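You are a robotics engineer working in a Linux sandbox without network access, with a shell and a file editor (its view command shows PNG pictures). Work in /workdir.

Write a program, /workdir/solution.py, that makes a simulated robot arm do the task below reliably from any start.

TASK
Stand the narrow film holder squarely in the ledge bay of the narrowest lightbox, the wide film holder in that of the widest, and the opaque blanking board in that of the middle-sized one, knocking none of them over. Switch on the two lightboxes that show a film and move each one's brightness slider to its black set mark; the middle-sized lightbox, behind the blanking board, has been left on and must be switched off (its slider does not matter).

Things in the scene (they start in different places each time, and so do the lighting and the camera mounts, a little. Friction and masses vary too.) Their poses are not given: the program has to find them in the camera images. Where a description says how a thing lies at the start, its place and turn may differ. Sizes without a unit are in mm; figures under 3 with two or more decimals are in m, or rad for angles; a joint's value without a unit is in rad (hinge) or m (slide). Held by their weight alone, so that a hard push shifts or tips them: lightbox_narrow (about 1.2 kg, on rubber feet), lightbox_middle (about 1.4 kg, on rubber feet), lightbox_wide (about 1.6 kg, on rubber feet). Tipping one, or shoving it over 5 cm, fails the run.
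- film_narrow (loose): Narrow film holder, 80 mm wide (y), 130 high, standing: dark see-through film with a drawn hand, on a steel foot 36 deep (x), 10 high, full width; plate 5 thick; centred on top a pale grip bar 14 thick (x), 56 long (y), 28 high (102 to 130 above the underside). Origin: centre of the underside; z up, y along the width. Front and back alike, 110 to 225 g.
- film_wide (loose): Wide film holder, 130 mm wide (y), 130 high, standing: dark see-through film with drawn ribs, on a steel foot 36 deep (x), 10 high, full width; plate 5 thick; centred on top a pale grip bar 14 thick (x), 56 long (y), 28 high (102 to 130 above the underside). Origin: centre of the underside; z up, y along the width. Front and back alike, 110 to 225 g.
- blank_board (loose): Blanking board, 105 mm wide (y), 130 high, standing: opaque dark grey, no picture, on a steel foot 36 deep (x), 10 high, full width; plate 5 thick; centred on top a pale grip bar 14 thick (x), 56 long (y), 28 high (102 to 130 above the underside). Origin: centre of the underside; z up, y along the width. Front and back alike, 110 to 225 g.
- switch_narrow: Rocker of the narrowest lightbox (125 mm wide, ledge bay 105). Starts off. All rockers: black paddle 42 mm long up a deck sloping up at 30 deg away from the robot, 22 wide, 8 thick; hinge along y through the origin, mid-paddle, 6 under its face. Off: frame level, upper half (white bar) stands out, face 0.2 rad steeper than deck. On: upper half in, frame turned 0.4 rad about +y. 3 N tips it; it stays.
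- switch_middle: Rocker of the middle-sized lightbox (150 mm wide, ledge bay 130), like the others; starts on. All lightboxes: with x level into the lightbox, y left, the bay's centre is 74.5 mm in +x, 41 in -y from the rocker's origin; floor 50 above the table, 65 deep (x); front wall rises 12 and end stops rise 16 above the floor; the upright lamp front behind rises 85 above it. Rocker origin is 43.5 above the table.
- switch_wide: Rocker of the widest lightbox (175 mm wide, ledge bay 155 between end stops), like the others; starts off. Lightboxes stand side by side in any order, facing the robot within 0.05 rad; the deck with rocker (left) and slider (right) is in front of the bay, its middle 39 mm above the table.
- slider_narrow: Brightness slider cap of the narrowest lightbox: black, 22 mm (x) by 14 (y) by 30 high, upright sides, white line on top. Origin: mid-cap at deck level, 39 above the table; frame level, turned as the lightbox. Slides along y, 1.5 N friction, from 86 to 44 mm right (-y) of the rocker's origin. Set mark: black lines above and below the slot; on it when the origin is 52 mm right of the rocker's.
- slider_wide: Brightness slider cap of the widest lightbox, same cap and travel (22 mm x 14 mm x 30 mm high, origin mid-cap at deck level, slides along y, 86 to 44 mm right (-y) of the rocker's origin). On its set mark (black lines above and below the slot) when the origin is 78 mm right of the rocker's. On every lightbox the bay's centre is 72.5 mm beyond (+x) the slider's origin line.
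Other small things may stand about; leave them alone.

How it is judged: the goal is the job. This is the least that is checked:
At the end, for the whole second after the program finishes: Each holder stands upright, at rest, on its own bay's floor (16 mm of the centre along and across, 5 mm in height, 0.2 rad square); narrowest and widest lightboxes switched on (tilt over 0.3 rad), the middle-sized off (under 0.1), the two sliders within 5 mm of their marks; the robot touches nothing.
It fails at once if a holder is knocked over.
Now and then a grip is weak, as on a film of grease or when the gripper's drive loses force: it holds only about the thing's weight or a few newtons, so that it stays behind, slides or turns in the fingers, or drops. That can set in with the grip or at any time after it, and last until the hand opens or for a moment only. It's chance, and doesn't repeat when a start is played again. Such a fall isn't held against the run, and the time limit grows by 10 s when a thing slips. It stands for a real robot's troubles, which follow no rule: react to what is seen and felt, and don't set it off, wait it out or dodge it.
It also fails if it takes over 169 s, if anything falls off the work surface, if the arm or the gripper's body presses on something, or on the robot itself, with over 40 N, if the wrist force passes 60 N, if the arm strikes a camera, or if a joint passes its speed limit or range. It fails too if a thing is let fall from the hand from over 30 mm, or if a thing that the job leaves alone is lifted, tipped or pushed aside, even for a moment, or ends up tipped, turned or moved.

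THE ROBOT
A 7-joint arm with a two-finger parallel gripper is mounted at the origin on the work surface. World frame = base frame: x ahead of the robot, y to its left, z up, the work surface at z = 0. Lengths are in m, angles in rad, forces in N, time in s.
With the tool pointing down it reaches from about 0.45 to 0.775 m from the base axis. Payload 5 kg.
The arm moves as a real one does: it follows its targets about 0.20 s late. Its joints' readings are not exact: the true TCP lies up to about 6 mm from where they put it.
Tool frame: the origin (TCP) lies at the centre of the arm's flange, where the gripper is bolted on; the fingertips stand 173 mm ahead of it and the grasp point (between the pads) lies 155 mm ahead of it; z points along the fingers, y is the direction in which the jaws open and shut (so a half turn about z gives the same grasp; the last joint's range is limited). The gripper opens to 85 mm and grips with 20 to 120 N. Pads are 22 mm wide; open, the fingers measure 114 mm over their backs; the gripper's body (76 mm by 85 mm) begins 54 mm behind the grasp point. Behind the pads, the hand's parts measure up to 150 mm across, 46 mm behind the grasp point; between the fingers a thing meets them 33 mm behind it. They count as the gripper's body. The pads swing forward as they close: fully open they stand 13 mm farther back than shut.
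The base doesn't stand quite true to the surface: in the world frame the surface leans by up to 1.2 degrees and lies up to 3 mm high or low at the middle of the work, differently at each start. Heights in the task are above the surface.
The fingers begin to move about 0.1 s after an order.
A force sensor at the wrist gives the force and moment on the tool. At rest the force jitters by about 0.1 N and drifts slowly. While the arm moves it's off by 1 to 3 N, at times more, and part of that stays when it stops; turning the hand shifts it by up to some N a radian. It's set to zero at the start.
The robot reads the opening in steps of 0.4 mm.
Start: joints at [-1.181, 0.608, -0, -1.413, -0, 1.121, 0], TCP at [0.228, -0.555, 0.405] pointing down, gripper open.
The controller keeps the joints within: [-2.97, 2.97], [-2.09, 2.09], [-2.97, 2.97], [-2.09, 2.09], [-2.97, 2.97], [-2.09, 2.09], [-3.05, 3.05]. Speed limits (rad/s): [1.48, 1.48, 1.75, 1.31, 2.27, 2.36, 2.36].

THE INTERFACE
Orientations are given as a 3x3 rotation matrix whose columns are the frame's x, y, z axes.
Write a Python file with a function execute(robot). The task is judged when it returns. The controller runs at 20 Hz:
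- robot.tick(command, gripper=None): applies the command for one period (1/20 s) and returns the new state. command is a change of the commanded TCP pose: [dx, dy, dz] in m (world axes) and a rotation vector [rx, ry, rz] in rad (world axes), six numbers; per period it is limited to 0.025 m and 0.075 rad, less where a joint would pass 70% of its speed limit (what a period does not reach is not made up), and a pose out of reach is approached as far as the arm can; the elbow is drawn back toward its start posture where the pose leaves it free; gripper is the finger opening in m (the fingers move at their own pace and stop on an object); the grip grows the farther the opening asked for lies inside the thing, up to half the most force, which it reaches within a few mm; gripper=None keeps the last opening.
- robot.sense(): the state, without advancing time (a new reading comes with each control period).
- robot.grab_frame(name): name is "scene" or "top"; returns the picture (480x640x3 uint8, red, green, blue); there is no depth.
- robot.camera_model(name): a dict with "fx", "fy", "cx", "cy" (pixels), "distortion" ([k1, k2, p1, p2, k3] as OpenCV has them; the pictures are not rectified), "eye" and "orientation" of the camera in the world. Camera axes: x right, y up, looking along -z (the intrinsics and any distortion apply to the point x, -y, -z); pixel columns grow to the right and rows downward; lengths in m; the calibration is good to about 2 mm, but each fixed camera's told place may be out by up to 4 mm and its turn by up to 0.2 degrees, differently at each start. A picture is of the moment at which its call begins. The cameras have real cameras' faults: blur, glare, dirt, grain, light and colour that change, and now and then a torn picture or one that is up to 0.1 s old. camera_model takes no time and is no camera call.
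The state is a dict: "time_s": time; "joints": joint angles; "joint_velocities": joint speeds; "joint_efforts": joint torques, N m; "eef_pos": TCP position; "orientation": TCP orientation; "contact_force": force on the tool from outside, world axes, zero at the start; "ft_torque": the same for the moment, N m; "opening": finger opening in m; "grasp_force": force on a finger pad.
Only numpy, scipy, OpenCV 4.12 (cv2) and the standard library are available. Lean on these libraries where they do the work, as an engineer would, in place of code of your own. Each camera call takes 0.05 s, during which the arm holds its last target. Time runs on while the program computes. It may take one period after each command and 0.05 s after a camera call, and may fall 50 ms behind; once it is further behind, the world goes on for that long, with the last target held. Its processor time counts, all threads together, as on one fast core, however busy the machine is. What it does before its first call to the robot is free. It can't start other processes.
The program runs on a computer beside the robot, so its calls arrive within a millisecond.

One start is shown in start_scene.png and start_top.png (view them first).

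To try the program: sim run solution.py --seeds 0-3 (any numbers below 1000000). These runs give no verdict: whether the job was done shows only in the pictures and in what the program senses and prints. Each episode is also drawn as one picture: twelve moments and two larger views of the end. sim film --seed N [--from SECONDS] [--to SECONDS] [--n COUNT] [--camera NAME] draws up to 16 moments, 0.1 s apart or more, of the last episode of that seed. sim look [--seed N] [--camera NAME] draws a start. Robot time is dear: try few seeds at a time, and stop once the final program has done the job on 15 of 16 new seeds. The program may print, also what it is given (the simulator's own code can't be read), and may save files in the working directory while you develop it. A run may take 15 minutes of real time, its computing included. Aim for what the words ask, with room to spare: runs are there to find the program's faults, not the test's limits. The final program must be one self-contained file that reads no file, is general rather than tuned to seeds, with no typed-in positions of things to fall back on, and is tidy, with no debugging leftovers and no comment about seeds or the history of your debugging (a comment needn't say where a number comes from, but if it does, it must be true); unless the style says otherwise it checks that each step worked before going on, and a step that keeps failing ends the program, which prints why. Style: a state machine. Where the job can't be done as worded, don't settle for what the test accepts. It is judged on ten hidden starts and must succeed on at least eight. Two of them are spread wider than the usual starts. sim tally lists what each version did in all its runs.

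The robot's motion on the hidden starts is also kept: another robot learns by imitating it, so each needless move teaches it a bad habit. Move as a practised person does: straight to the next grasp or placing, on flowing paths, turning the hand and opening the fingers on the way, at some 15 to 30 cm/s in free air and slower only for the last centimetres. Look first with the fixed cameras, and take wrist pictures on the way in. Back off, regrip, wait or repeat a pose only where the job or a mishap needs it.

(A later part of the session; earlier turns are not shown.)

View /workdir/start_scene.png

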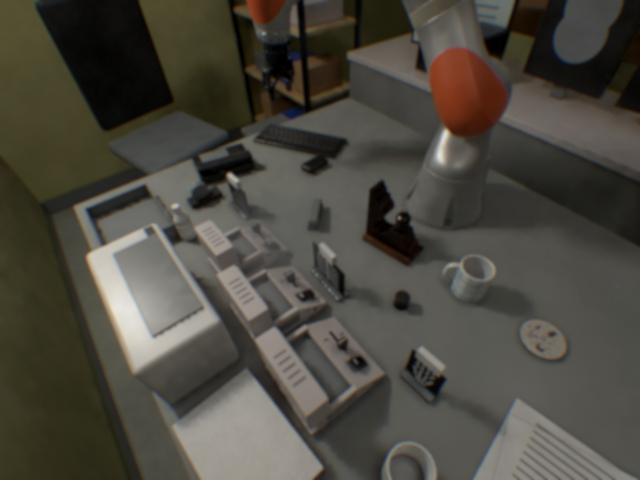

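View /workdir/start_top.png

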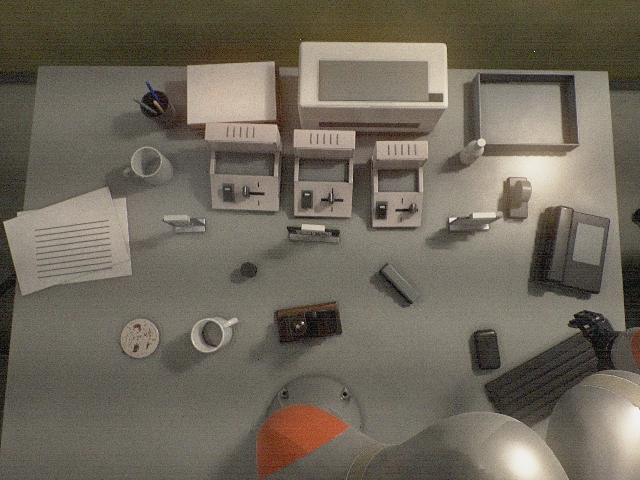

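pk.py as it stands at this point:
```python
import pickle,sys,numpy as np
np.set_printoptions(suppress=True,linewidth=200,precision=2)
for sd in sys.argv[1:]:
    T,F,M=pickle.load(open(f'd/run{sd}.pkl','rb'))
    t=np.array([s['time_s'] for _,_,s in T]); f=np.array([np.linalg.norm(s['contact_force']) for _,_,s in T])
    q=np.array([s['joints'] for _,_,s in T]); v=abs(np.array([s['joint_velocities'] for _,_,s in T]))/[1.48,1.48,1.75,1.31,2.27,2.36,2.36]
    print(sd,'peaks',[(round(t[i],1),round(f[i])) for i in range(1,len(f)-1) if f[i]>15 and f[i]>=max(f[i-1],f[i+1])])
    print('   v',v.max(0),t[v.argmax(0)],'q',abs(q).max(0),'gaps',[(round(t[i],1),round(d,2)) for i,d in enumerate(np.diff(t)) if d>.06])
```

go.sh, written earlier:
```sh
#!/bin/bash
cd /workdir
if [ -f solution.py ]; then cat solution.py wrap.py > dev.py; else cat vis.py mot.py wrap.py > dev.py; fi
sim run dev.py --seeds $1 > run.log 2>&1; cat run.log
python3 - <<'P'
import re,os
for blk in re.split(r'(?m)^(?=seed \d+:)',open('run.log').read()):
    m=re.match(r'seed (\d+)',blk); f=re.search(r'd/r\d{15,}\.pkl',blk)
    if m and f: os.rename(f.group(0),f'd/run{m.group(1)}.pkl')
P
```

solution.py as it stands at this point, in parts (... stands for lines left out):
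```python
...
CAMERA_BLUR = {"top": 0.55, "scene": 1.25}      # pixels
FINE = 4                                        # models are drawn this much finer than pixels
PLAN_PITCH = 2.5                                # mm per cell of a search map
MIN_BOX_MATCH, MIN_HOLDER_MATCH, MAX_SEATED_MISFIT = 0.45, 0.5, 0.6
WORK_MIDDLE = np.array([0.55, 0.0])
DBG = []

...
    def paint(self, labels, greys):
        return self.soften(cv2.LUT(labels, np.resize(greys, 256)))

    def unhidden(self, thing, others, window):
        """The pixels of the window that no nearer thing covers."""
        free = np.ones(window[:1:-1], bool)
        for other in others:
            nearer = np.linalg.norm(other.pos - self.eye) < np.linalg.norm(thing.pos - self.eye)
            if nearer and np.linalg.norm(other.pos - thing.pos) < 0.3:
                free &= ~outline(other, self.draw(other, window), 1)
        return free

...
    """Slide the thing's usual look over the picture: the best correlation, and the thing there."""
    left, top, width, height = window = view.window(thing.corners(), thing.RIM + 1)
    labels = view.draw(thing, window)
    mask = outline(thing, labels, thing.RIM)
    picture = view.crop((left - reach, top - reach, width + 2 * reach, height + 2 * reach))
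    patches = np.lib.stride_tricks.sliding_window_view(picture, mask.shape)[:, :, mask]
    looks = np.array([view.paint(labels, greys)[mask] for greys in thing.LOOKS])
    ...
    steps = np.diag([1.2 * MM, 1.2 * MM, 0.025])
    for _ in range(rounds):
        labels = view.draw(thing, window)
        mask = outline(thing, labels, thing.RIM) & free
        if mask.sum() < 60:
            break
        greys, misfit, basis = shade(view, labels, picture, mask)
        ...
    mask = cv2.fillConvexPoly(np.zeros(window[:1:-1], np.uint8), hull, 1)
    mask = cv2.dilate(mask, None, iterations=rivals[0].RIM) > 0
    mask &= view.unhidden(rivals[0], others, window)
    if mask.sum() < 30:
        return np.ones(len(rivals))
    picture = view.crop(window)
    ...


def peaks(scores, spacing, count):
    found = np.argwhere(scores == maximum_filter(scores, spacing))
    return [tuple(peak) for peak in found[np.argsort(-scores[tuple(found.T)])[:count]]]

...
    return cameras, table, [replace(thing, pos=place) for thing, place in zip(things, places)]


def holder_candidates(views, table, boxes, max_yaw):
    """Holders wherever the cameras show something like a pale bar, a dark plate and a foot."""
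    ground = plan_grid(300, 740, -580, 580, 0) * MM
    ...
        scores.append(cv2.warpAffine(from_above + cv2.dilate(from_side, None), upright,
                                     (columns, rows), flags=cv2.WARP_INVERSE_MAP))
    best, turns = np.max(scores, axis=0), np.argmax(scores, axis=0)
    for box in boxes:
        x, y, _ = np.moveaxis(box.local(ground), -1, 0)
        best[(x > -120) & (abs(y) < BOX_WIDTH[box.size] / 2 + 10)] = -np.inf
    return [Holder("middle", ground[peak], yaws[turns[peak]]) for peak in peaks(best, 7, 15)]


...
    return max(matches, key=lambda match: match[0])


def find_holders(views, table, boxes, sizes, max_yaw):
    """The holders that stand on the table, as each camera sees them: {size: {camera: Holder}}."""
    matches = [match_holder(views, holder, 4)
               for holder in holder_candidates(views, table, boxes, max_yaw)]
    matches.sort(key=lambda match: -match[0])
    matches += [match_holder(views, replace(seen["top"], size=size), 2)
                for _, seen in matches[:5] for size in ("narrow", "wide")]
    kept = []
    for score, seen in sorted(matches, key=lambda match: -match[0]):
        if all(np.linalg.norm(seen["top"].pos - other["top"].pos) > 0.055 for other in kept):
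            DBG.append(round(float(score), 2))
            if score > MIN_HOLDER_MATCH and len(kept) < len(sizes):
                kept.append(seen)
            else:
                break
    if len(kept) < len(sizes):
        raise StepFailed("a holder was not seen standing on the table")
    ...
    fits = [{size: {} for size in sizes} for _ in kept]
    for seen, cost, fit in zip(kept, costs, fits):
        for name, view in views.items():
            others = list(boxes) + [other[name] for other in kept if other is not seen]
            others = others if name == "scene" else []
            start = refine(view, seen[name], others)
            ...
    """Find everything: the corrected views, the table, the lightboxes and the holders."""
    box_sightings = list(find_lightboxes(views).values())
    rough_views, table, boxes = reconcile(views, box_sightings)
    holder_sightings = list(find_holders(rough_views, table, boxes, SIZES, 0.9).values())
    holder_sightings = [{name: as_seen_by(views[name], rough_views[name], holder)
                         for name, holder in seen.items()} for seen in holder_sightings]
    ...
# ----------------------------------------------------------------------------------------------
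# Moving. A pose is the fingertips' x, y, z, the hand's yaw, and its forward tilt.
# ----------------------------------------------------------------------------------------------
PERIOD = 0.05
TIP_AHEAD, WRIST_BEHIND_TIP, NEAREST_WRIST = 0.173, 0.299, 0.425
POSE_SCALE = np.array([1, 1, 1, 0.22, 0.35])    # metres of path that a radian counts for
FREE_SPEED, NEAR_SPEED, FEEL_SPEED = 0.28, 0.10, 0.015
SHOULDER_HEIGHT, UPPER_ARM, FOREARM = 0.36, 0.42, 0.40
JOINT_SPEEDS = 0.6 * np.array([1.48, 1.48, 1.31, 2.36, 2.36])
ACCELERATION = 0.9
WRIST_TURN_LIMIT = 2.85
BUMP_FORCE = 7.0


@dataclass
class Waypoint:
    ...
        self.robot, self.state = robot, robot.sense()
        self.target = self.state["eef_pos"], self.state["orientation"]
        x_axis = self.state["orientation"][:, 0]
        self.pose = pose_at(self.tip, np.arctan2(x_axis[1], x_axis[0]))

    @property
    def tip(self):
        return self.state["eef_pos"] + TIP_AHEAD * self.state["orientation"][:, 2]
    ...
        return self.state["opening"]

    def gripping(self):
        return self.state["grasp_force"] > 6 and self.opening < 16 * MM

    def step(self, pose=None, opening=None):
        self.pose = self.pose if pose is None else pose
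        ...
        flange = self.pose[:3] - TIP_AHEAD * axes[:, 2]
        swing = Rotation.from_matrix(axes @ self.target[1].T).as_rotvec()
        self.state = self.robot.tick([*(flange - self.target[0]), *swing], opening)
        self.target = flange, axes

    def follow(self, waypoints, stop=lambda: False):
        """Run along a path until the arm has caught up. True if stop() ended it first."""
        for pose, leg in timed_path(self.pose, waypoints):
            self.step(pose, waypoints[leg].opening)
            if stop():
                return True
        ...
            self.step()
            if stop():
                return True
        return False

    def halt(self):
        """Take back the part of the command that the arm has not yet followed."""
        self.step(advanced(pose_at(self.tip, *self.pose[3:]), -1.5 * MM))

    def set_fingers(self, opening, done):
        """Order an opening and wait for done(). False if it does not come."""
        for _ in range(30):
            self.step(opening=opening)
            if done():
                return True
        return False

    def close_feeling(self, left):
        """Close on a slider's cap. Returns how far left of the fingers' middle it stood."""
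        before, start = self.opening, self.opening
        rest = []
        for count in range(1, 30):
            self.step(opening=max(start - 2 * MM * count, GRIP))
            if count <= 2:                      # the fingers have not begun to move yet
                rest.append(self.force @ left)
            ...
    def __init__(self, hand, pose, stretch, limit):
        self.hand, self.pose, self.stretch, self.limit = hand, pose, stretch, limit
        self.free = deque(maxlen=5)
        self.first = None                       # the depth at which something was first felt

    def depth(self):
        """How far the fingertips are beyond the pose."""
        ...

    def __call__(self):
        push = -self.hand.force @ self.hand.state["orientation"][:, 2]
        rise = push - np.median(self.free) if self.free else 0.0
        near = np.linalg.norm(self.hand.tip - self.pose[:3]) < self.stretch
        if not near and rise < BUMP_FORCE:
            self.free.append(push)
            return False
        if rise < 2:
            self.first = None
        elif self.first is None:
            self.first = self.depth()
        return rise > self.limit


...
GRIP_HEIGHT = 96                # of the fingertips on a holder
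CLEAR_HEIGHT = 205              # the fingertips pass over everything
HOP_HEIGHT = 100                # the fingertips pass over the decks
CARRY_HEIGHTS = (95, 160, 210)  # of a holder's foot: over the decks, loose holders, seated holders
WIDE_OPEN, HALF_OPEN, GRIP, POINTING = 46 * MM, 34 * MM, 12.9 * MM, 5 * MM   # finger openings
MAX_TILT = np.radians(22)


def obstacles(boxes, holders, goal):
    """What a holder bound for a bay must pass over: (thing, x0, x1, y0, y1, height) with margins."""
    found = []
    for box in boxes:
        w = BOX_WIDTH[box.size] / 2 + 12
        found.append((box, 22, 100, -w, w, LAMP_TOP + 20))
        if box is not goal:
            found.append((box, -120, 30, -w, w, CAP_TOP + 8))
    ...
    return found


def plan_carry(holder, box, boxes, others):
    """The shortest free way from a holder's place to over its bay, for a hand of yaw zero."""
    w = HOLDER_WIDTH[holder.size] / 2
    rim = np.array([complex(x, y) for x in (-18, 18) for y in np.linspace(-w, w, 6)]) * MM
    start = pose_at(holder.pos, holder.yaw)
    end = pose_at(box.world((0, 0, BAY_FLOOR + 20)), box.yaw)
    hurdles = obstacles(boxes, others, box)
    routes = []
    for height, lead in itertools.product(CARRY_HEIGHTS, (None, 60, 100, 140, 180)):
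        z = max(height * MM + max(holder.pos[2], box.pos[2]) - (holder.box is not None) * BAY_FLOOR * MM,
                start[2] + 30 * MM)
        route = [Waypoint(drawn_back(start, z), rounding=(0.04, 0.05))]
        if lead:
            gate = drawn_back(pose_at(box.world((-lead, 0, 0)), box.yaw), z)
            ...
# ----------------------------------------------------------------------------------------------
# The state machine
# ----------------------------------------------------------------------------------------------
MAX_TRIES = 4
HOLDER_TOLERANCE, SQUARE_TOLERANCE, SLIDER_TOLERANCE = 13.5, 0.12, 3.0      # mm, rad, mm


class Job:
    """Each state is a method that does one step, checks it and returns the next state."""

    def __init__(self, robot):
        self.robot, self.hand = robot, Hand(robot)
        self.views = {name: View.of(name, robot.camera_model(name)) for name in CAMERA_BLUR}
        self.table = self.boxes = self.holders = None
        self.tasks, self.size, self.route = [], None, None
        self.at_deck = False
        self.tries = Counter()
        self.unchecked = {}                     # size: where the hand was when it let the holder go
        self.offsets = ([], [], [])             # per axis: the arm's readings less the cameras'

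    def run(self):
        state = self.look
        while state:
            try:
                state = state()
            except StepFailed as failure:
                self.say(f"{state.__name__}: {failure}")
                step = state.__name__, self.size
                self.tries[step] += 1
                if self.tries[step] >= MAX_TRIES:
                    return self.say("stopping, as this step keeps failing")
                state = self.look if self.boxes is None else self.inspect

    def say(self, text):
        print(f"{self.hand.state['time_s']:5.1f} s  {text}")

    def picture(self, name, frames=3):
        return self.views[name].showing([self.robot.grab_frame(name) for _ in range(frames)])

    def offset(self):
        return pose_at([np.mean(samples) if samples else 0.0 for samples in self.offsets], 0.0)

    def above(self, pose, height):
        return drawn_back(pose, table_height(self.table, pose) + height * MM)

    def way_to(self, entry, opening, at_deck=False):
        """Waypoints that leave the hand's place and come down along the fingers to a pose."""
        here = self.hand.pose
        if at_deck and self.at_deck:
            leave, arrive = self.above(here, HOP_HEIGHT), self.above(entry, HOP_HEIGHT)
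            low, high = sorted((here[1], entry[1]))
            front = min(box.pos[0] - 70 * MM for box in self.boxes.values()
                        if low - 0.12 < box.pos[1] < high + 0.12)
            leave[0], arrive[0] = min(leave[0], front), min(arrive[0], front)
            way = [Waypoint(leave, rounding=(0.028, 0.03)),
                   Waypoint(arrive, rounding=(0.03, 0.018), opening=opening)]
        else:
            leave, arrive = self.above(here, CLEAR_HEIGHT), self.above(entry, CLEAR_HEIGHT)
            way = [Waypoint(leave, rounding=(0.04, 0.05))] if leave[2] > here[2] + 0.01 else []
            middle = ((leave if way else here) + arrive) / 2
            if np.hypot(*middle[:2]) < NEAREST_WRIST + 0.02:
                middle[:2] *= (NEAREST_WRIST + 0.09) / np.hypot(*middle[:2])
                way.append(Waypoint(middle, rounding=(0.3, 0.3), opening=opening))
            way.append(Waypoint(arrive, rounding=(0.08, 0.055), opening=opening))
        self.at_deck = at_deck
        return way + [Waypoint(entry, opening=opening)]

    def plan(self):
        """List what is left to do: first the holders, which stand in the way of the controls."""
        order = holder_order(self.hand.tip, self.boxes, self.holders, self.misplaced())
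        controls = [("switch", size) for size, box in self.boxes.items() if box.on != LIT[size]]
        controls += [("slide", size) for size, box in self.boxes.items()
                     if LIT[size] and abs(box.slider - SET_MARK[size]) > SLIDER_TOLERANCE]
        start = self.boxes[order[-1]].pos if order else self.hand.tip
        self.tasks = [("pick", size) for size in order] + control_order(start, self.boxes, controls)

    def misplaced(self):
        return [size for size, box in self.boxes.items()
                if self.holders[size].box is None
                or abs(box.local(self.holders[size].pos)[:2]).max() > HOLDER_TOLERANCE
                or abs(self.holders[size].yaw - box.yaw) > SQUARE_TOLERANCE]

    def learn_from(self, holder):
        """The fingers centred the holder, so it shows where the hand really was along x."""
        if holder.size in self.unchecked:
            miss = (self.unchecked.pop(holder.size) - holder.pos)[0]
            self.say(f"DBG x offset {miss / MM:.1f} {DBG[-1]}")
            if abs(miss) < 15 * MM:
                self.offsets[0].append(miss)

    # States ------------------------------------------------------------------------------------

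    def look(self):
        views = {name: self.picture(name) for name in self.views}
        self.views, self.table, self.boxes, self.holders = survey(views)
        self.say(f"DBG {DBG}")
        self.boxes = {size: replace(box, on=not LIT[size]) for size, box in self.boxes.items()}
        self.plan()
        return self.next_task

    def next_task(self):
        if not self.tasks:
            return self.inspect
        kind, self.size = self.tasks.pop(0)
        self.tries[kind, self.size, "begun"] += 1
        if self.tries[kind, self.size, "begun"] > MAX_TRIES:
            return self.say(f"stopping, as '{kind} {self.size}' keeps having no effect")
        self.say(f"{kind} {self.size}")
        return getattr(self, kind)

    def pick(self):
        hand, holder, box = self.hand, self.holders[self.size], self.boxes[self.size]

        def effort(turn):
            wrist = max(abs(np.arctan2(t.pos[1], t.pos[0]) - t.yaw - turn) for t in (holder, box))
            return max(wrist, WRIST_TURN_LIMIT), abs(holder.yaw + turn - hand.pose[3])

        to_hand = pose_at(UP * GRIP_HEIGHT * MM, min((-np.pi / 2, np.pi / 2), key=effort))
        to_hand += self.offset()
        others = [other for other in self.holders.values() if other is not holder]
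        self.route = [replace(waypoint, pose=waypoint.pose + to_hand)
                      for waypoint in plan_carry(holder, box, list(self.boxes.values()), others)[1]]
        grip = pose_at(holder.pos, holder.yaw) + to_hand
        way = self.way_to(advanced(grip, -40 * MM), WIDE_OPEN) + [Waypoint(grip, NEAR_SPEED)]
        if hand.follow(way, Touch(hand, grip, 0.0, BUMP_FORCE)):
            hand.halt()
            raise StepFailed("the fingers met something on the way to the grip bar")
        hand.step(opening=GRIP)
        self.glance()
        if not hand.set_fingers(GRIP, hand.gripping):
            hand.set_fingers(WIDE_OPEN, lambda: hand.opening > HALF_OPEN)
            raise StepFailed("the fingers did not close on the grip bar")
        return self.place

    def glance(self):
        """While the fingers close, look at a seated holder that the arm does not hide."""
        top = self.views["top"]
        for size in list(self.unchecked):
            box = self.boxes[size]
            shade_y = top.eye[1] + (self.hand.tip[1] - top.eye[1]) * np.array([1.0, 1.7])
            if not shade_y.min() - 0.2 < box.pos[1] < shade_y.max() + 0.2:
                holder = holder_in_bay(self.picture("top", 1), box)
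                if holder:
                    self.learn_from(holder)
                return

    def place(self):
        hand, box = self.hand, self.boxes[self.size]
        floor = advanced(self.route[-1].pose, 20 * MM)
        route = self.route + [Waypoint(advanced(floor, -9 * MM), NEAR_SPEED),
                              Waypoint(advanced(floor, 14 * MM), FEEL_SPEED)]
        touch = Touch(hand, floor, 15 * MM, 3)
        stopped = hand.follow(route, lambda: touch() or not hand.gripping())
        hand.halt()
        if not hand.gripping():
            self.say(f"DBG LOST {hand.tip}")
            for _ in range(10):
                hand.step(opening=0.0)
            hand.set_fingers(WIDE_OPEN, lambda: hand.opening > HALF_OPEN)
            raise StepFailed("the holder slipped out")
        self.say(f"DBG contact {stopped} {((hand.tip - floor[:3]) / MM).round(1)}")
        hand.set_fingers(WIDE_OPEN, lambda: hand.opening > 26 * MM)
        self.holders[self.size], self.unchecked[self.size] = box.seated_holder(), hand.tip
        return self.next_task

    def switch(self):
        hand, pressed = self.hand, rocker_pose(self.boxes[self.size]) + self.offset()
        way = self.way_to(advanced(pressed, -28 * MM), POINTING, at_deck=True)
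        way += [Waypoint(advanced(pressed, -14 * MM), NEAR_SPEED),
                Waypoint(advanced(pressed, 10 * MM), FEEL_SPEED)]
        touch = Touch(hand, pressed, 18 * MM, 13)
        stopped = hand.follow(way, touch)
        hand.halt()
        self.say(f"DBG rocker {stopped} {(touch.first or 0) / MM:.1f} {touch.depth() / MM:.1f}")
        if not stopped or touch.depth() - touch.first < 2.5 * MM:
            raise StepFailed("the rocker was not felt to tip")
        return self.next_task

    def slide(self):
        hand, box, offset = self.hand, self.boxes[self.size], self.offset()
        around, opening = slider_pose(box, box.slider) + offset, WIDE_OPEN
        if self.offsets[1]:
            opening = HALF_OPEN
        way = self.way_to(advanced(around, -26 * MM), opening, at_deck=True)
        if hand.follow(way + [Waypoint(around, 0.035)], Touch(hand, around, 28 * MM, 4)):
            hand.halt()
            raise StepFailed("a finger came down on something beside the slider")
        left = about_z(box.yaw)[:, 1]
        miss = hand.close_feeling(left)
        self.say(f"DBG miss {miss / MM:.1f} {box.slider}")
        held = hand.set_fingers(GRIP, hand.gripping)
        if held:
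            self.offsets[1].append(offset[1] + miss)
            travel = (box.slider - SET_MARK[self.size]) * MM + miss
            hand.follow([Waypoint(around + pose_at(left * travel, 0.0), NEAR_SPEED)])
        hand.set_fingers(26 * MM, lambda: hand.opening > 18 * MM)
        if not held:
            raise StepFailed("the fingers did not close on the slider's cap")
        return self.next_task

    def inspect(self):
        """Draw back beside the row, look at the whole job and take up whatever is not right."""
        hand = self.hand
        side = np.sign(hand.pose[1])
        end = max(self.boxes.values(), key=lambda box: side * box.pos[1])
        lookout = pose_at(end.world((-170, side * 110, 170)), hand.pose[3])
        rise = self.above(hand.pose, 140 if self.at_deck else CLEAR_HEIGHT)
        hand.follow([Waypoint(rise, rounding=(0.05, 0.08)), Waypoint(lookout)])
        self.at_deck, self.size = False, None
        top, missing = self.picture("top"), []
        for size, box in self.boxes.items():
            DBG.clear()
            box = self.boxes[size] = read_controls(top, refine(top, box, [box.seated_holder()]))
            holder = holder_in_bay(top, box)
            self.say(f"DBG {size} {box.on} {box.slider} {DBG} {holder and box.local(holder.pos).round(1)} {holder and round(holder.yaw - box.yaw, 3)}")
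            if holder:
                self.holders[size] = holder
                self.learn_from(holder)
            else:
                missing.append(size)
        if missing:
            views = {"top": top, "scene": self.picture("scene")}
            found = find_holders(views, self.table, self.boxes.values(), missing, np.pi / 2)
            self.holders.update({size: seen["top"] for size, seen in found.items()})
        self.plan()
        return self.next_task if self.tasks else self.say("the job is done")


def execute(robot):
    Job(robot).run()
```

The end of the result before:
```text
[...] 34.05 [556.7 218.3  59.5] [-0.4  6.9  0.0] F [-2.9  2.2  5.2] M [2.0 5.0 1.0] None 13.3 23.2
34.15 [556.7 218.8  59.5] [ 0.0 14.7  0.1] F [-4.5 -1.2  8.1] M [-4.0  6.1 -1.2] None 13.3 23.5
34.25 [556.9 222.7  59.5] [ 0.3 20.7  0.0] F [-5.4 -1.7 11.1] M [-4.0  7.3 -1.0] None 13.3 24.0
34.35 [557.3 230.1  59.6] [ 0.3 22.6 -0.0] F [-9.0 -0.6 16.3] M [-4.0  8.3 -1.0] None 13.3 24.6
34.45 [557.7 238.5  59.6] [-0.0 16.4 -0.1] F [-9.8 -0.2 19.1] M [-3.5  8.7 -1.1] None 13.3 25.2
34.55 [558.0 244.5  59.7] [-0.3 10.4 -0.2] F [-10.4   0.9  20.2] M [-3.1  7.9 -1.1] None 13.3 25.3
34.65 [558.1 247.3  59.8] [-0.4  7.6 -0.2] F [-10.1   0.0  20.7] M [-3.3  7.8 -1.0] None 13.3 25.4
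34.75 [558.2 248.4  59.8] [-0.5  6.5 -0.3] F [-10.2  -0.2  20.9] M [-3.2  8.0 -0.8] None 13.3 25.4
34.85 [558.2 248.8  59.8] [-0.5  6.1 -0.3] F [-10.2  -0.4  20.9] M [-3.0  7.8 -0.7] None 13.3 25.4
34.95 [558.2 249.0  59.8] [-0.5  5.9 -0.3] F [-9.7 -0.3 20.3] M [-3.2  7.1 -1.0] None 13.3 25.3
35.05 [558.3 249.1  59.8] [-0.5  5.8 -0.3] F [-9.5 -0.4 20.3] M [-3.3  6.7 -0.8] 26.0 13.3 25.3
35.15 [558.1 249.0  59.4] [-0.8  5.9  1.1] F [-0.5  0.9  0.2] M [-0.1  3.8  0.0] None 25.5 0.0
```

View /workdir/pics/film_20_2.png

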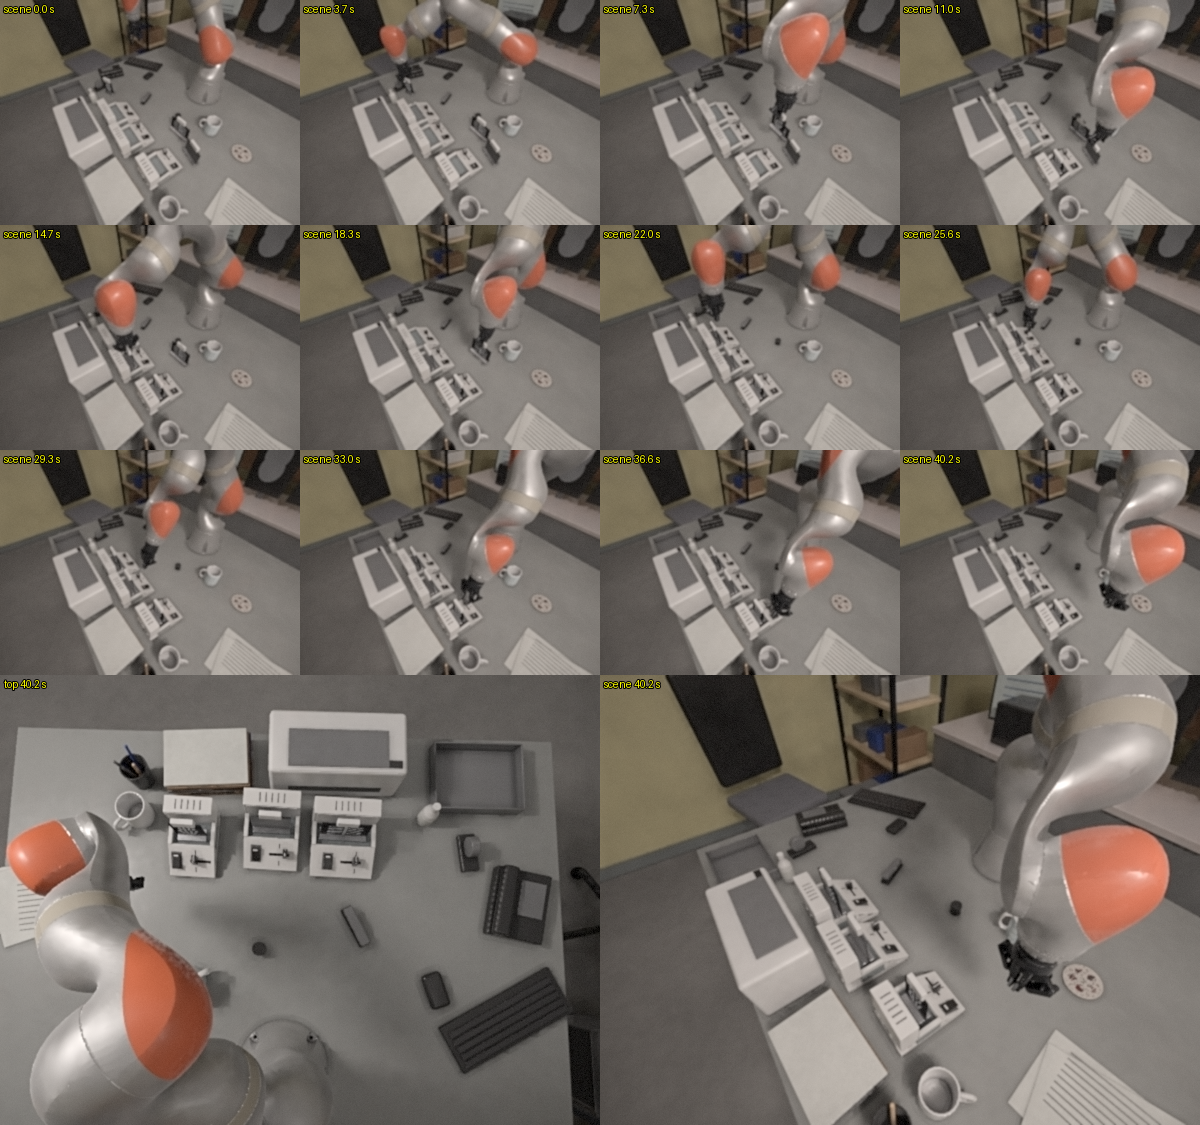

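```bash
cd /workdir; python3 - <<'E'
import re
t=open('solution.py').read()
def rep(a,b):
    global t
    assert a in t,a
    t=t.replace(a,b)
t=re.sub(r'(?m)^ *DBG.*\n','',t)
# vision: picture borders, search region
rep('''    def unhidden(self, thing, others, window):
        """The pixels of the window that no nearer thing covers."""
        free = np.ones(window[:1:-1], bool)
''','''    def unhidden(self, thing, others, window):
        """The pixels of the window that lie in the picture and that no nearer thing covers."""
        left, top, width, height = window
        rows, columns = np.ogrid[top:top + height, left:left + width]
        free = ((rows >= 0) & (rows < self.grey.shape[0])
                & (columns >= 0) & (columns < self.grey.shape[1]))
''')
rep('''    mask = outline(thing, labels, thing.RIM)
    picture = view.crop((left''','''    mask = outline(thing, labels, thing.RIM) & view.unhidden(thing, (), window)
    if mask.sum() < MIN_PIXELS:                 # out of this camera's sight: neither for nor against
        return MIN_HOLDER_MATCH, thing
    picture = view.crop((left''')
rep('mask.sum() < 60','mask.sum() < MIN_PIXELS'); rep('mask.sum() < 30','mask.sum() < MIN_PIXELS')
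rep('MIN_BOX_MATCH, MIN_HOLDER_MATCH, MAX_SEATED_MISFIT = 0.45, 0.5, 0.6','''MIN_PIXELS = 60
MIN_BOX_MATCH, MIN_HOLDER_MATCH = 0.45, 0.52    # correlations
MAX_SEATED_MISFIT = 0.55                        # as a share of the empty bay's misfit''')
rep('def holder_candidates(views, table, boxes, max_yaw):','def holder_candidates(views, table, known, max_yaw, around):')
rep('''    for box in boxes:
        x, y, _ = np.moveaxis(box.local(ground), -1, 0)
        best[(x > -120) & (abs(y) < BOX_WIDTH[box.size] / 2 + 10)] = -np.inf
''','''    for thing in known:
        low, high = thing.faces()[0].min(axis=(0, 1)) - 10, thing.faces()[0].max(axis=(0, 1)) + 10
        local = thing.local(ground)
        best[((local > low) & (local < high))[..., :2].all(axis=-1)] = -np.inf
    if around is not None:
        best[np.linalg.norm(ground[..., :2] - around[:2], axis=-1) > SEARCH_RADIUS] = -np.inf
''')
rep('''    return [Holder("middle", ground[peak], yaws[turns[peak]]) for peak in peaks(best, 7, 15)]''','''    return [Holder("middle", ground[peak], yaws[turns[peak]]) for peak in peaks(best, 7, 18)]''')
rep('found = np.argwhere(scores == maximum_filter(scores, spacing))','found = np.argwhere((scores == maximum_filter(scores, spacing)) & np.isfinite(scores))')
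rep('WORK_MIDDLE = ','SEARCH_RADIUS = 0.2                             # around where a holder was lost\nWORK_MIDDLE = ')
rep('def find_holders(views, table, boxes, sizes, max_yaw):','def find_holders(views, table, known, sizes, max_yaw, around=None):')
rep('holder_candidates(views, table, boxes, max_yaw)]','holder_candidates(views, table, known, max_yaw, around)]')
rep('''        if all(np.linalg.norm(seen["top"].pos - other["top"].pos) > 0.055 for other in kept):
            if score > MIN_HOLDER_MATCH and len(kept) < len(sizes):
                kept.append(seen)
            else:
                break
''','''        apart = all(np.linalg.norm(seen["top"].pos - other["top"].pos) > 0.055 for other in kept)
        if apart and score > MIN_HOLDER_MATCH and len(kept) < len(sizes):
            kept.append(seen)
''')
rep('others = list(boxes) + [other','others = list(known) + [other')
rep('SIZES, 0.9)','SIZES, 1.05)')
# motion
rep('0.173, 0.299, 0.425','0.173, 0.299, 0.445')
rep('FREE_SPEED, NEAR_SPEED, FEEL_SPEED = 0.28, 0.10, 0.015','FREE_SPEED, NEAR_SPEED, FEEL_SPEED, CREEP_SPEED = 0.28, 0.10, 0.015, 0.004')
rep('JOINT_SPEEDS = 0.6 * np.array([1.48, 1.48, 1.31, 2.36, 2.36])','JOINT_SPEEDS = np.array([0.66, 0.85, 0.78, 1.4, 1.4])        # of joints 1, 2, 4, 6 and 7')
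rep('PERIOD = 0.05','PERIOD, LAG_PERIODS = 0.05, 4')
rep('''x_axis[1], x_axis[0]))
''','''x_axis[1], x_axis[0]))
        self.trail = deque(maxlen=2 * LAG_PERIODS)
''')
rep('''        self.target = flange, axes
''','''        self.target = flange - 0.15 * self.shortfall(), axes

    def shortfall(self):
        """Motion that the controller has left out; it shows when the hand moves slowly."""
        self.trail.append(self.pose[:3])
        if len(self.trail) == self.trail.maxlen and np.ptp(self.trail, axis=0).max() < 20 * MM:
            missing = self.trail[-1 - LAG_PERIODS] - self.tip
            if np.linalg.norm(missing) > 2 * MM:
                return missing
        return 0.0
''')
rep('''    def follow(self, waypoints, stop=lambda: False):''','''    def follow(self, waypoints, stop=lambda: False, fingers=lambda: None):''')
rep('self.step(pose, waypoints[leg].opening)','self.step(pose, waypoints[leg].opening or fingers())')
rep('''        """Take back the part of the command that the arm has not yet followed."""
''','''        """Take back the part of the command that the arm has not yet followed."""
        self.trail.clear()
''')
rep('''        return self.state["grasp_force"] > 6 and self.opening < 16 * MM
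''','''        return self.state["grasp_force"] > 5 and abs(self.opening - 14 * MM) < 3 * MM

    def empty(self):
        return self.opening < 9 * MM
''')
rep('''        return False

    def close_feeling''','''        return False

    def let_go(self, opening):
        if not self.set_fingers(opening, lambda: self.opening > 0.6 * opening):
            raise StepFailed("the fingers did not open")

    def close_feeling''')
rep('for _ in range(30):\n            self.step(opening=opening)','for _ in range(16):\n            self.step(opening=opening)')
rep('2 * MM * count, GRIP)','2 * MM * count, LIGHT_GRIP)')
rep('''WIDE_OPEN, HALF_OPEN, GRIP, POINTING = 46 * MM, 34 * MM, 12.9 * MM, 5 * MM   # finger openings
''','')
rep('BUMP_FORCE = 7.0','''BUMP_FORCE = 7.0
# Finger openings. Grip bars and slider caps are both 14 mm thick.
OPEN, GRIP, LIGHT_GRIP, POINTING, SHUT = 45 * MM, 12.8 * MM, 13.3 * MM, 5 * MM, 0.0''')
rep('(95, 160, 210)','(105, 165, 215)')
rep('np.radians(22)','np.radians(15)')
rep('''        z = max(height * MM + max(holder.pos[2], box.pos[2]) - (holder.box is not None) * BAY_FLOOR * MM,
                start[2] + 30 * MM)
''','''        z = height * MM + max((holder.box or holder).pos[2], box.pos[2])
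''')
rep('''def plan_carry(holder, box, boxes, others):
    """The shortest free way from a holder's place to over its bay, for a hand of yaw zero."""''','''def plan_carry(holder, box, boxes, others):
    """The cost and waypoints of the holder's shortest free way to just over its bay's floor."""''')
rep('BAY_FLOOR + 20)), box.yaw)','BAY_FLOOR + HOVER)), box.yaw)')
rep('MAX_TILT =','HOVER = 20                      # of a foot over the bay\'s floor, where carrying ends\nMAX_TILT =')
a=t.index('MAX_TRIES = 4')
t=t[:a]+'''MAX_TRIES = 4
HOLDER_TOLERANCE, SQUARE_TOLERANCE, SLIDER_TOLERANCE = 14.0, 0.14, 3.5      # mm, rad, mm
ROCKER_STROKE = 7.0                                                         # mm


class Job:
    """Each state is a method that does one step, checks it and returns the next state.

    look -> next_task -> reach -> grip -> place | switch | slide -> next_task ... -> inspect.
    A step that fails raises StepFailed and hands over to the state named for it in RECOVERY.
    """
    RECOVERY = {"look": "look", "reach": "search", "grip": "search", "place": "search",
                "search": "search", "switch": "inspect", "slide": "inspect", "inspect": "inspect"}

    def __init__(self, robot):
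        self.robot, self.hand = robot, Hand(robot)
        self.views = {name: View.of(name, robot.camera_model(name)) for name in CAMERA_BLUR}
        self.table = self.boxes = self.holders = None
        self.tasks, self.size = [], None
        self.gripped_at = self.route = self.lost_at = None
        self.at_deck = False
        self.tries = Counter()
        self.released_at = {}                   # for seated holders that have not been seen yet
        self.offsets = ([], [])                 # along x and y: arm's readings less the cameras'

    def run(self):
        state = self.look
        while state:
            step = state.__name__, self.size
            self.tries[step] += 1
            if state != self.next_task and self.tries[step] > MAX_TRIES:
                return self.say(f"stopped: step {step} has not worked in {MAX_TRIES} tries")
            try:
                state = state()
            except StepFailed as failure:
                self.say(f"{state.__name__} failed: {failure}")
                state = getattr(self, self.RECOVERY[state.__name__])

    def say(self, text):
        print(f"{self.hand.state['time_s']:5.1f} s  {text}")

    def picture(self, name, frames=3):
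        return self.views[name].showing([self.robot.grab_frame(name) for _ in range(frames)])

    def offset(self):
        return pose_at([*(np.mean(seen) if seen else 0.0 for seen in self.offsets), 0.0], 0.0)

    def above(self, pose, height):
        return drawn_back(pose, table_height(self.table, pose) + height * MM)

    def way_to(self, entry, opening, at_deck=False):
        """Waypoints that leave the hand's place and come down along the fingers to a pose."""
        here = self.hand.pose
        if at_deck and self.at_deck:
            leave, arrive = self.above(here, HOP_HEIGHT), self.above(entry, HOP_HEIGHT)
            low, high = sorted((here[1], entry[1]))
            front = min(box.pos[0] - 70 * MM for box in self.boxes.values()
                        if low - 0.12 < box.pos[1] < high + 0.12)
            leave[0], arrive[0] = min(leave[0], front), min(arrive[0], front)
            way = [Waypoint(leave, rounding=(0.028, 0.03)),
                   Waypoint(arrive, rounding=(0.03, 0.018), opening=opening)]
        else:
            leave, arrive = self.above(here, CLEAR_HEIGHT), self.above(entry, CLEAR_HEIGHT)
            way = [Waypoint(leave, rounding=(0.04, 0.05))] if leave[2] > here[2] + 0.01 else []
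            middle = ((leave if way else here) + arrive) / 2
            if np.hypot(*middle[:2]) < NEAREST_WRIST and np.linalg.norm(arrive - here) > 0.3:
                middle[:2] *= (NEAREST_WRIST + 0.07) / np.hypot(*middle[:2])
                way.append(Waypoint(middle, rounding=(0.3, 0.3), opening=opening))
            way.append(Waypoint(arrive, rounding=(0.08, 0.055), opening=opening))
        self.at_deck = at_deck
        return way + [Waypoint(entry, opening=opening)]

    def plan(self):
        """List what is left to do: first the holders, which stand in the way of the controls."""
        order = holder_order(self.hand.tip, self.boxes, self.holders, self.misplaced())
        controls = [("switch", size) for size, box in self.boxes.items() if box.on != LIT[size]]
        controls += [("slide", size) for size, box in self.boxes.items()
                     if LIT[size] and abs(box.slider - SET_MARK[size]) > SLIDER_TOLERANCE]
        start = self.boxes[order[-1]].pos if order else self.hand.tip
        self.tasks = [("reach", size) for size in order]
        self.tasks += control_order(start, self.boxes, controls)

    def misplaced(self):
        return [size for size, box in self.boxes.items()
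                if self.holders[size].box is None
                or abs(box.local(self.holders[size].pos)[:2]).max() > HOLDER_TOLERANCE
                or abs(self.holders[size].yaw - box.yaw) > SQUARE_TOLERANCE]

    def note_seated(self, holder):
        """The fingers centred the holder, so it also shows where the hand really was along x."""
        self.holders[holder.size] = holder
        if holder.size in self.released_at:
            miss = (self.released_at.pop(holder.size) - holder.pos)[0]
            if abs(miss) < 15 * MM:
                self.offsets[0].append(miss)

    def glance(self):
        """Look at a newly seated holder, if there is one that the arm does not hide."""
        eye = self.views["top"].eye[1]
        hidden = eye + (self.hand.tip[1] - eye) * np.array([1.0, 1.7])      # by hand and by wrist
        for size in self.released_at:
            if not hidden.min() - 0.2 < self.boxes[size].pos[1] < hidden.max() + 0.2:
                holder = holder_in_bay(self.picture("top", 1), self.boxes[size])
                return holder and self.note_seated(holder)

    # The states --------------------------------------------------------------------------------

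    def look(self):
        views = {name: self.picture(name) for name in self.views}
        self.views, self.table, boxes, self.holders = survey(views)
        self.boxes = {size: replace(box, on=not LIT[size]) for size, box in boxes.items()}
        self.plan()
        return self.next_task

    def next_task(self):
        if not self.tasks:
            self.size = None
            return self.inspect
        kind, self.size = self.tasks.pop(0)
        self.say(f"{kind} {self.size}")
        return getattr(self, kind)

    def reach(self):
        """Bring the open fingers around the holder's grip bar."""
        hand, holder, box = self.hand, self.holders[self.size], self.boxes[self.size]

        def effort(turn):
            wrist = max(abs(np.arctan2(t.pos[1], t.pos[0]) - t.yaw - turn) for t in (holder, box))
            return max(wrist, WRIST_TURN_LIMIT), abs(holder.yaw + turn - hand.pose[3])

        turn = min((-np.pi / 2, np.pi / 2), key=effort)
        to_hand = pose_at(UP * GRIP_HEIGHT * MM, turn) + self.offset()
        others = [other for other in self.holders.values() if other is not holder]
        _, route = plan_carry(holder, box, list(self.boxes.values()), others)
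        self.route = [replace(waypoint, pose=waypoint.pose + to_hand) for waypoint in route]
        self.gripped_at = grip = pose_at(holder.pos, holder.yaw) + to_hand
        self.lost_at = holder.pos
        way = self.way_to(advanced(grip, -40 * MM), OPEN) + [Waypoint(grip, NEAR_SPEED)]
        if hand.follow(way, Touch(hand, grip, 0.0, BUMP_FORCE)):
            hand.halt()
            raise StepFailed("the fingers met something on the way to the grip bar")
        return self.grip

    def grip(self):
        hand = self.hand
        hand.step(opening=GRIP)
        self.glance()
        if hand.set_fingers(GRIP, hand.gripping):
            return self.place
        hand.set_fingers(SHUT, lambda: hand.gripping() or hand.empty())
        if hand.gripping():
            return self.place
        missed = hand.empty()
        hand.let_go(OPEN)
        if missed:
            raise StepFailed("the fingers closed on nothing")
        self.say("the grip is weak: gripping anew")
        return self.grip

    def place(self):
        """Carry the holder to its bay, lower it until it is felt to stand, and let go."""
        hand = self.hand
        floor = advanced(self.route[-1].pose, HOVER * MM)
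        route = self.route + [Waypoint(advanced(floor, -9 * MM), NEAR_SPEED),
                              Waypoint(advanced(floor, 14 * MM), FEEL_SPEED)]
        touch, slack = Touch(hand, floor, 15 * MM, 4), deque(maxlen=4)

        def over(pose):
            return np.linalg.norm(hand.tip[:2] - pose[:2]) < 20 * MM

        def fingers():
            """Tighten a slack grip. Ease a good one for the landing, so that it can give."""
            slack.append(not hand.gripping())
            return SHUT if slack[-1] else LIGHT_GRIP if over(floor) else GRIP

        def weak_at_start():
            return sum(slack) == slack.maxlen and over(self.gripped_at) and not over(floor)

        stopped = hand.follow(route, lambda: (touch() and over(floor)) or hand.empty()
                              or weak_at_start(), fingers)
        hand.halt()
        if weak_at_start() and not hand.empty():
            hand.follow([Waypoint(self.gripped_at, 0.06)],
                        lambda bump=Touch(hand, self.gripped_at, 1.0, 3): bump() or hand.empty())
            hand.halt()
        standing = stopped and over(floor) and not hand.empty()
        self.lost_at = hand.tip
        hand.let_go(OPEN)
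        if not standing:
            raise StepFailed("the grip gave way" if stopped else "no floor was felt in the bay")
        self.holders[self.size] = self.boxes[self.size].seated_holder()
        self.released_at[self.size] = self.lost_at
        return self.next_task

    def search(self):
        """Swing aside and find a holder that is not where it was meant to be."""
        hand, box = self.hand, self.boxes[self.size]
        bearing = np.arctan2(self.lost_at[1], self.lost_at[0])
        bearing -= np.copysign(0.75, bearing)
        lookout = pose_at(about_z(bearing) @ (0.48, 0, 0), hand.pose[3])
        hand.follow(self.way_to(self.above(lookout, CLEAR_HEIGHT), OPEN)[:-1])
        views = {name: self.picture(name) for name in self.views}
        near_bay = np.linalg.norm((self.lost_at - box.pos)[:2]) < 0.12
        holder = holder_in_bay(views["top"], box) if near_bay else None
        if holder is None:
            known = [*self.boxes.values(), *(h for h in self.holders.values() if h.size != self.size)]
            holder = find_holders(views, self.table, known, [self.size], np.pi / 2,
                                  self.lost_at)[self.size]["top"]
        self.holders[self.size] = holder
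        self.plan()
        return self.next_task

    def switch(self):
        """Find the rocker by touch, and press it through its stroke until it comes to its stop."""
        hand, box = self.hand, self.boxes[self.size]
        pressed = rocker_pose(box) + self.offset()
        way = self.way_to(advanced(pressed, -28 * MM), POINTING, at_deck=True)
        way += [Waypoint(advanced(pressed, -15 * MM), NEAR_SPEED),
                Waypoint(advanced(pressed, 5 * MM), FEEL_SPEED)]
        touch = Touch(hand, pressed, 18 * MM, 2)
        if not hand.follow(way, touch):
            raise StepFailed("the rocker was not felt")
        met, touch.limit = touch.depth(), 13
        stopped = hand.follow([Waypoint(advanced(pressed, met + 0.75 * ROCKER_STROKE * MM), FEEL_SPEED),
                               Waypoint(advanced(pressed, met + 2.5 * ROCKER_STROKE * MM), CREEP_SPEED)],
                              touch)
        hand.halt()
        if not stopped or touch.depth() - met < 0.4 * ROCKER_STROKE * MM:
            raise StepFailed("the rocker was not felt to tip")
        self.boxes[self.size] = replace(box, on=LIT[self.size])
        return self.next_task

    def slide(self):
        """Take the slider's cap, feeling where it stands, and move it on from there to its mark."""
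        hand, box, offset = self.hand, self.boxes[self.size], self.offset()
        around = slider_pose(box, box.slider) + offset
        way = self.way_to(advanced(around, -26 * MM), OPEN, at_deck=True)
        if hand.follow(way + [Waypoint(around, 0.035)], Touch(hand, around, 28 * MM, 4)):
            hand.halt()
            raise StepFailed("a finger came down on something")
        left = about_z(box.yaw)[:, 1]
        left[2] = left[:2] @ self.table[1:]
        miss = hand.close_feeling(left)
        held = hand.set_fingers(LIGHT_GRIP, hand.gripping)
        if held:
            self.offsets[1].append(offset[1] + miss)
            travel = (box.slider - SET_MARK[self.size]) * MM + miss
            hand.follow([Waypoint(around + pose_at(left * travel, 0.0), NEAR_SPEED)])
        hand.let_go(30 * MM)
        if not held:
            raise StepFailed("the fingers did not get hold of the slider's cap")
        self.boxes[self.size] = replace(box, slider=SET_MARK[self.size])
        return self.next_task

    def inspect(self):
        """Draw back beside the row, look at the whole job and take up whatever is not right."""
        hand = self.hand
        side = np.copysign(1, hand.pose[1])
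        end = max(self.boxes.values(), key=lambda box: side * box.pos[1])
        lookout = pose_at(end.world((-170, side * 110, 180)), hand.pose[3])
        if np.linalg.norm(lookout - hand.pose) > 0.02:
            rise = self.above(hand.pose, 150 if self.at_deck else CLEAR_HEIGHT)
            hand.follow([Waypoint(rise, rounding=(0.05, 0.08)), Waypoint(lookout)])
        self.at_deck = False
        top = self.picture("top")
        for size, box in self.boxes.items():
            box = self.boxes[size] = read_controls(top, refine(top, box, [box.seated_holder()]))
            holder = holder_in_bay(top, box)
            if holder is None:
                self.say(f"{size}: no holder is seen in the bay")
                self.size, self.lost_at = size, box.pos
                return self.search
            self.note_seated(holder)
            across, along, _ = box.local(holder.pos)
            self.say(f"{size}: {'on' if box.on else 'off'}, slider at {box.slider:.1f} mm, holder off "
                     f"centre by {across:.1f} and {along:.1f} mm, turned {holder.yaw - box.yaw:.2f} rad")
        self.plan()
        return self.next_task if self.tasks else self.say("the job is done")


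def execute(robot):
    Job(robot).run()
'''
rep('''        self.first = None                       # the depth at which something was first felt
''','')
rep('''        if rise < 2:
            self.first = None
        elif self.first is None:
            self.first = self.depth()
''','')
rep('''        rise = push - np.median(self.free) if self.free else 0.0
''','''        if not self.free:
            self.free.append(push)
        rise = push - np.median(self.free)
''')
open('solution.py','w').write(t)
E
grep -n "DBG" solution.py; ./go.sh 5-8; python3 pk.py 5 6 7 8 | sed 's/np.float64//g'
```

```text
seed 5: ran (38.53 s, 0.88 s of it while the program computed)
  peaks (forces smoothed over 0.04 s; joint_speed as a share of its limit): {'wrist_N': 31.75, 'joint_speed': 0.6}
  printed:
      0.0 s  reach narrow
      7.0 s  reach wide
     12.9 s  reach middle
     18.8 s  switch middle
     22.8 s  switch wide
     25.6 s  slide wide
     29.2 s  switch narrow
     31.9 s  slide narrow
     37.0 s  narrow: on, slider at 52.0 mm, holder off centre by -0.3 and -0.6 mm, turned 0.00 rad
     37.0 s  middle: off, slider at 86.0 mm, holder off centre by -2.7 and 1.2 mm, turned 0.00 rad
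     37.0 s  wide: on, slider at 77.5 mm, holder off centre by -1.8 and 0.9 mm, turned 0.00 rad
     37.0 s  the job is done
    d/r1799221538739916410.pkl
seed 6: ran (40.51 s, 0.86 s of it while the program computed)
  peaks (forces smoothed over 0.04 s; joint_speed as a share of its limit): {'wrist_N': 28.03, 'joint_speed': 0.59}
  printed:
      0.0 s  reach middle
      8.1 s  reach wide
     14.5 s  reach narrow
     20.4 s  slide narrow
     25.4 s  switch narrow
     27.8 s  switch wide
     30.5 s  slide wide
     34.0 s  switch middle
     39.0 s  narrow: on, slider at 53.5 mm, holder off centre by 4.3 and 1.4 mm, turned 0.02 rad
     39.0 s  middle: off, slider at 61.5 mm, holder off centre by -2.4 and 2.3 mm, turned 0.00 rad
     39.0 s  wide: on, slider at 77.5 mm, holder off centre by 2.0 and 2.3 mm, turned 0.00 rad
     39.0 s  the job is done
    d/r1799221544327603127.pkl
seed 7: ran (38.25 s, 0.9 s of it while the program computed)
  peaks (forces smoothed over 0.04 s; joint_speed as a share of its limit): {'wrist_N': 36.7, 'joint_speed': 0.59}
  printed:
      0.0 s  reach middle
      7.4 s  reach wide
     13.5 s  reach narrow
     19.3 s  slide narrow
     24.3 s  switch narrow
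     26.4 s  switch middle
     29.0 s  switch wide
     31.6 s  slide wide
     36.7 s  narrow: on, slider at 53.5 mm, holder off centre by 1.9 and 1.4 mm, turned 0.00 rad
     36.7 s  middle: off, slider at 64.5 mm, holder off centre by -4.1 and 0.5 mm, turned -0.01 rad
     36.7 s  wide: on, slider at 77.0 mm, holder off centre by -6.9 and 2.1 mm, turned 0.00 rad
     36.7 s  the job is done
    d/r1799221541237023507.pkl
seed 8: ran (39.53 s, 0.68 s of it while the program computed)
  peaks (forces smoothed over 0.04 s; joint_speed as a share of its limit): {'wrist_N': 30.43, 'joint_speed': 0.6}
  printed:
      0.0 s  reach wide
      7.4 s  reach narrow
     13.9 s  reach middle
     19.9 s  switch middle
     23.6 s  switch wide
     26.6 s  slide wide
     30.1 s  slide narrow
     34.1 s  switch narrow
     38.0 s  narrow: on, slider at 52.0 mm, holder off centre by 0.1 and 1.6 mm, turned -0.00 rad
     38.0 s  middle: off, slider at 67.0 mm, holder off centre by 1.9 and 1.3 mm, turned 0.01 rad
     38.0 s  wide: on, slider at 77.0 mm, holder off centre by 0.9 and 2.9 mm, turned 0.01 rad
     38.0 s  the job is done
    d/r1799221542451414305.pkl
seed 5 drawn, picture: /workdir/pics/film_24_5.png
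seed 6 drawn, picture: /workdir/pics/film_24_6.png
seed 7 drawn, picture: /workdir/pics/film_24_7.png
seed 8 drawn, picture: /workdir/pics/film_24_8.png
4 run
5 peaks [((6.8), 30), ((12.7), 30), ((18.6), 35), ((22.9), 22), ((25.7), 22), ((31.9), 22)]
   v [0.46 0.35 0.13 0.59 0.12 0.3  0.37] [23.97 21.12 21.12 11.22 20.52 36.32  2.07] q [1.18 0.88 0.19 2.06 0.38 1.17 2.09] gaps [((9.6), (0.1)), ((15.7), (0.1))]
6 peaks [((7.9), 27), ((14.2), 26), ((20.2), 26), ((27.8), 19), ((30.5), 19), ((37.4), 18)]
   v [0.54 0.34 0.16 0.6  0.07 0.37 0.54] [35.09 37.94 22.04 18.74 38.44 38.39 22.04] q [1.18 0.92 0.34 2.02 0.1  1.17 2.28] gaps []
7 peaks [((7.1), 43), ((19.1), 36), ((26.4), 22), ((29.0), 20), ((31.6), 20)]
   v [0.49 0.32 0.16 0.59 0.06 0.27 0.54] [29.93 21.53 20.88 17.78 36.18 35.83 20.93] q [1.18 0.94 0.31 1.96 0.1  1.17 2.29] gaps [((10.4), (0.1)), ((16.2), (0.1))]
8 peaks [((7.2), 30), ((13.7), 34), ((19.6), 25), ((23.7), 23), ((26.0), 15), ((26.6), 21), ((35.8), 16), ((36.5), 19)]
   v [0.61 0.41 0.18 0.59 0.08 0.3  0.52] [24.72 22.17 24.67 15.12 37.47 37.42 21.52] q [1.18 0.93 0.31 2.06 0.1  1.15 2.34] gaps [((10.4), (0.1))]
```

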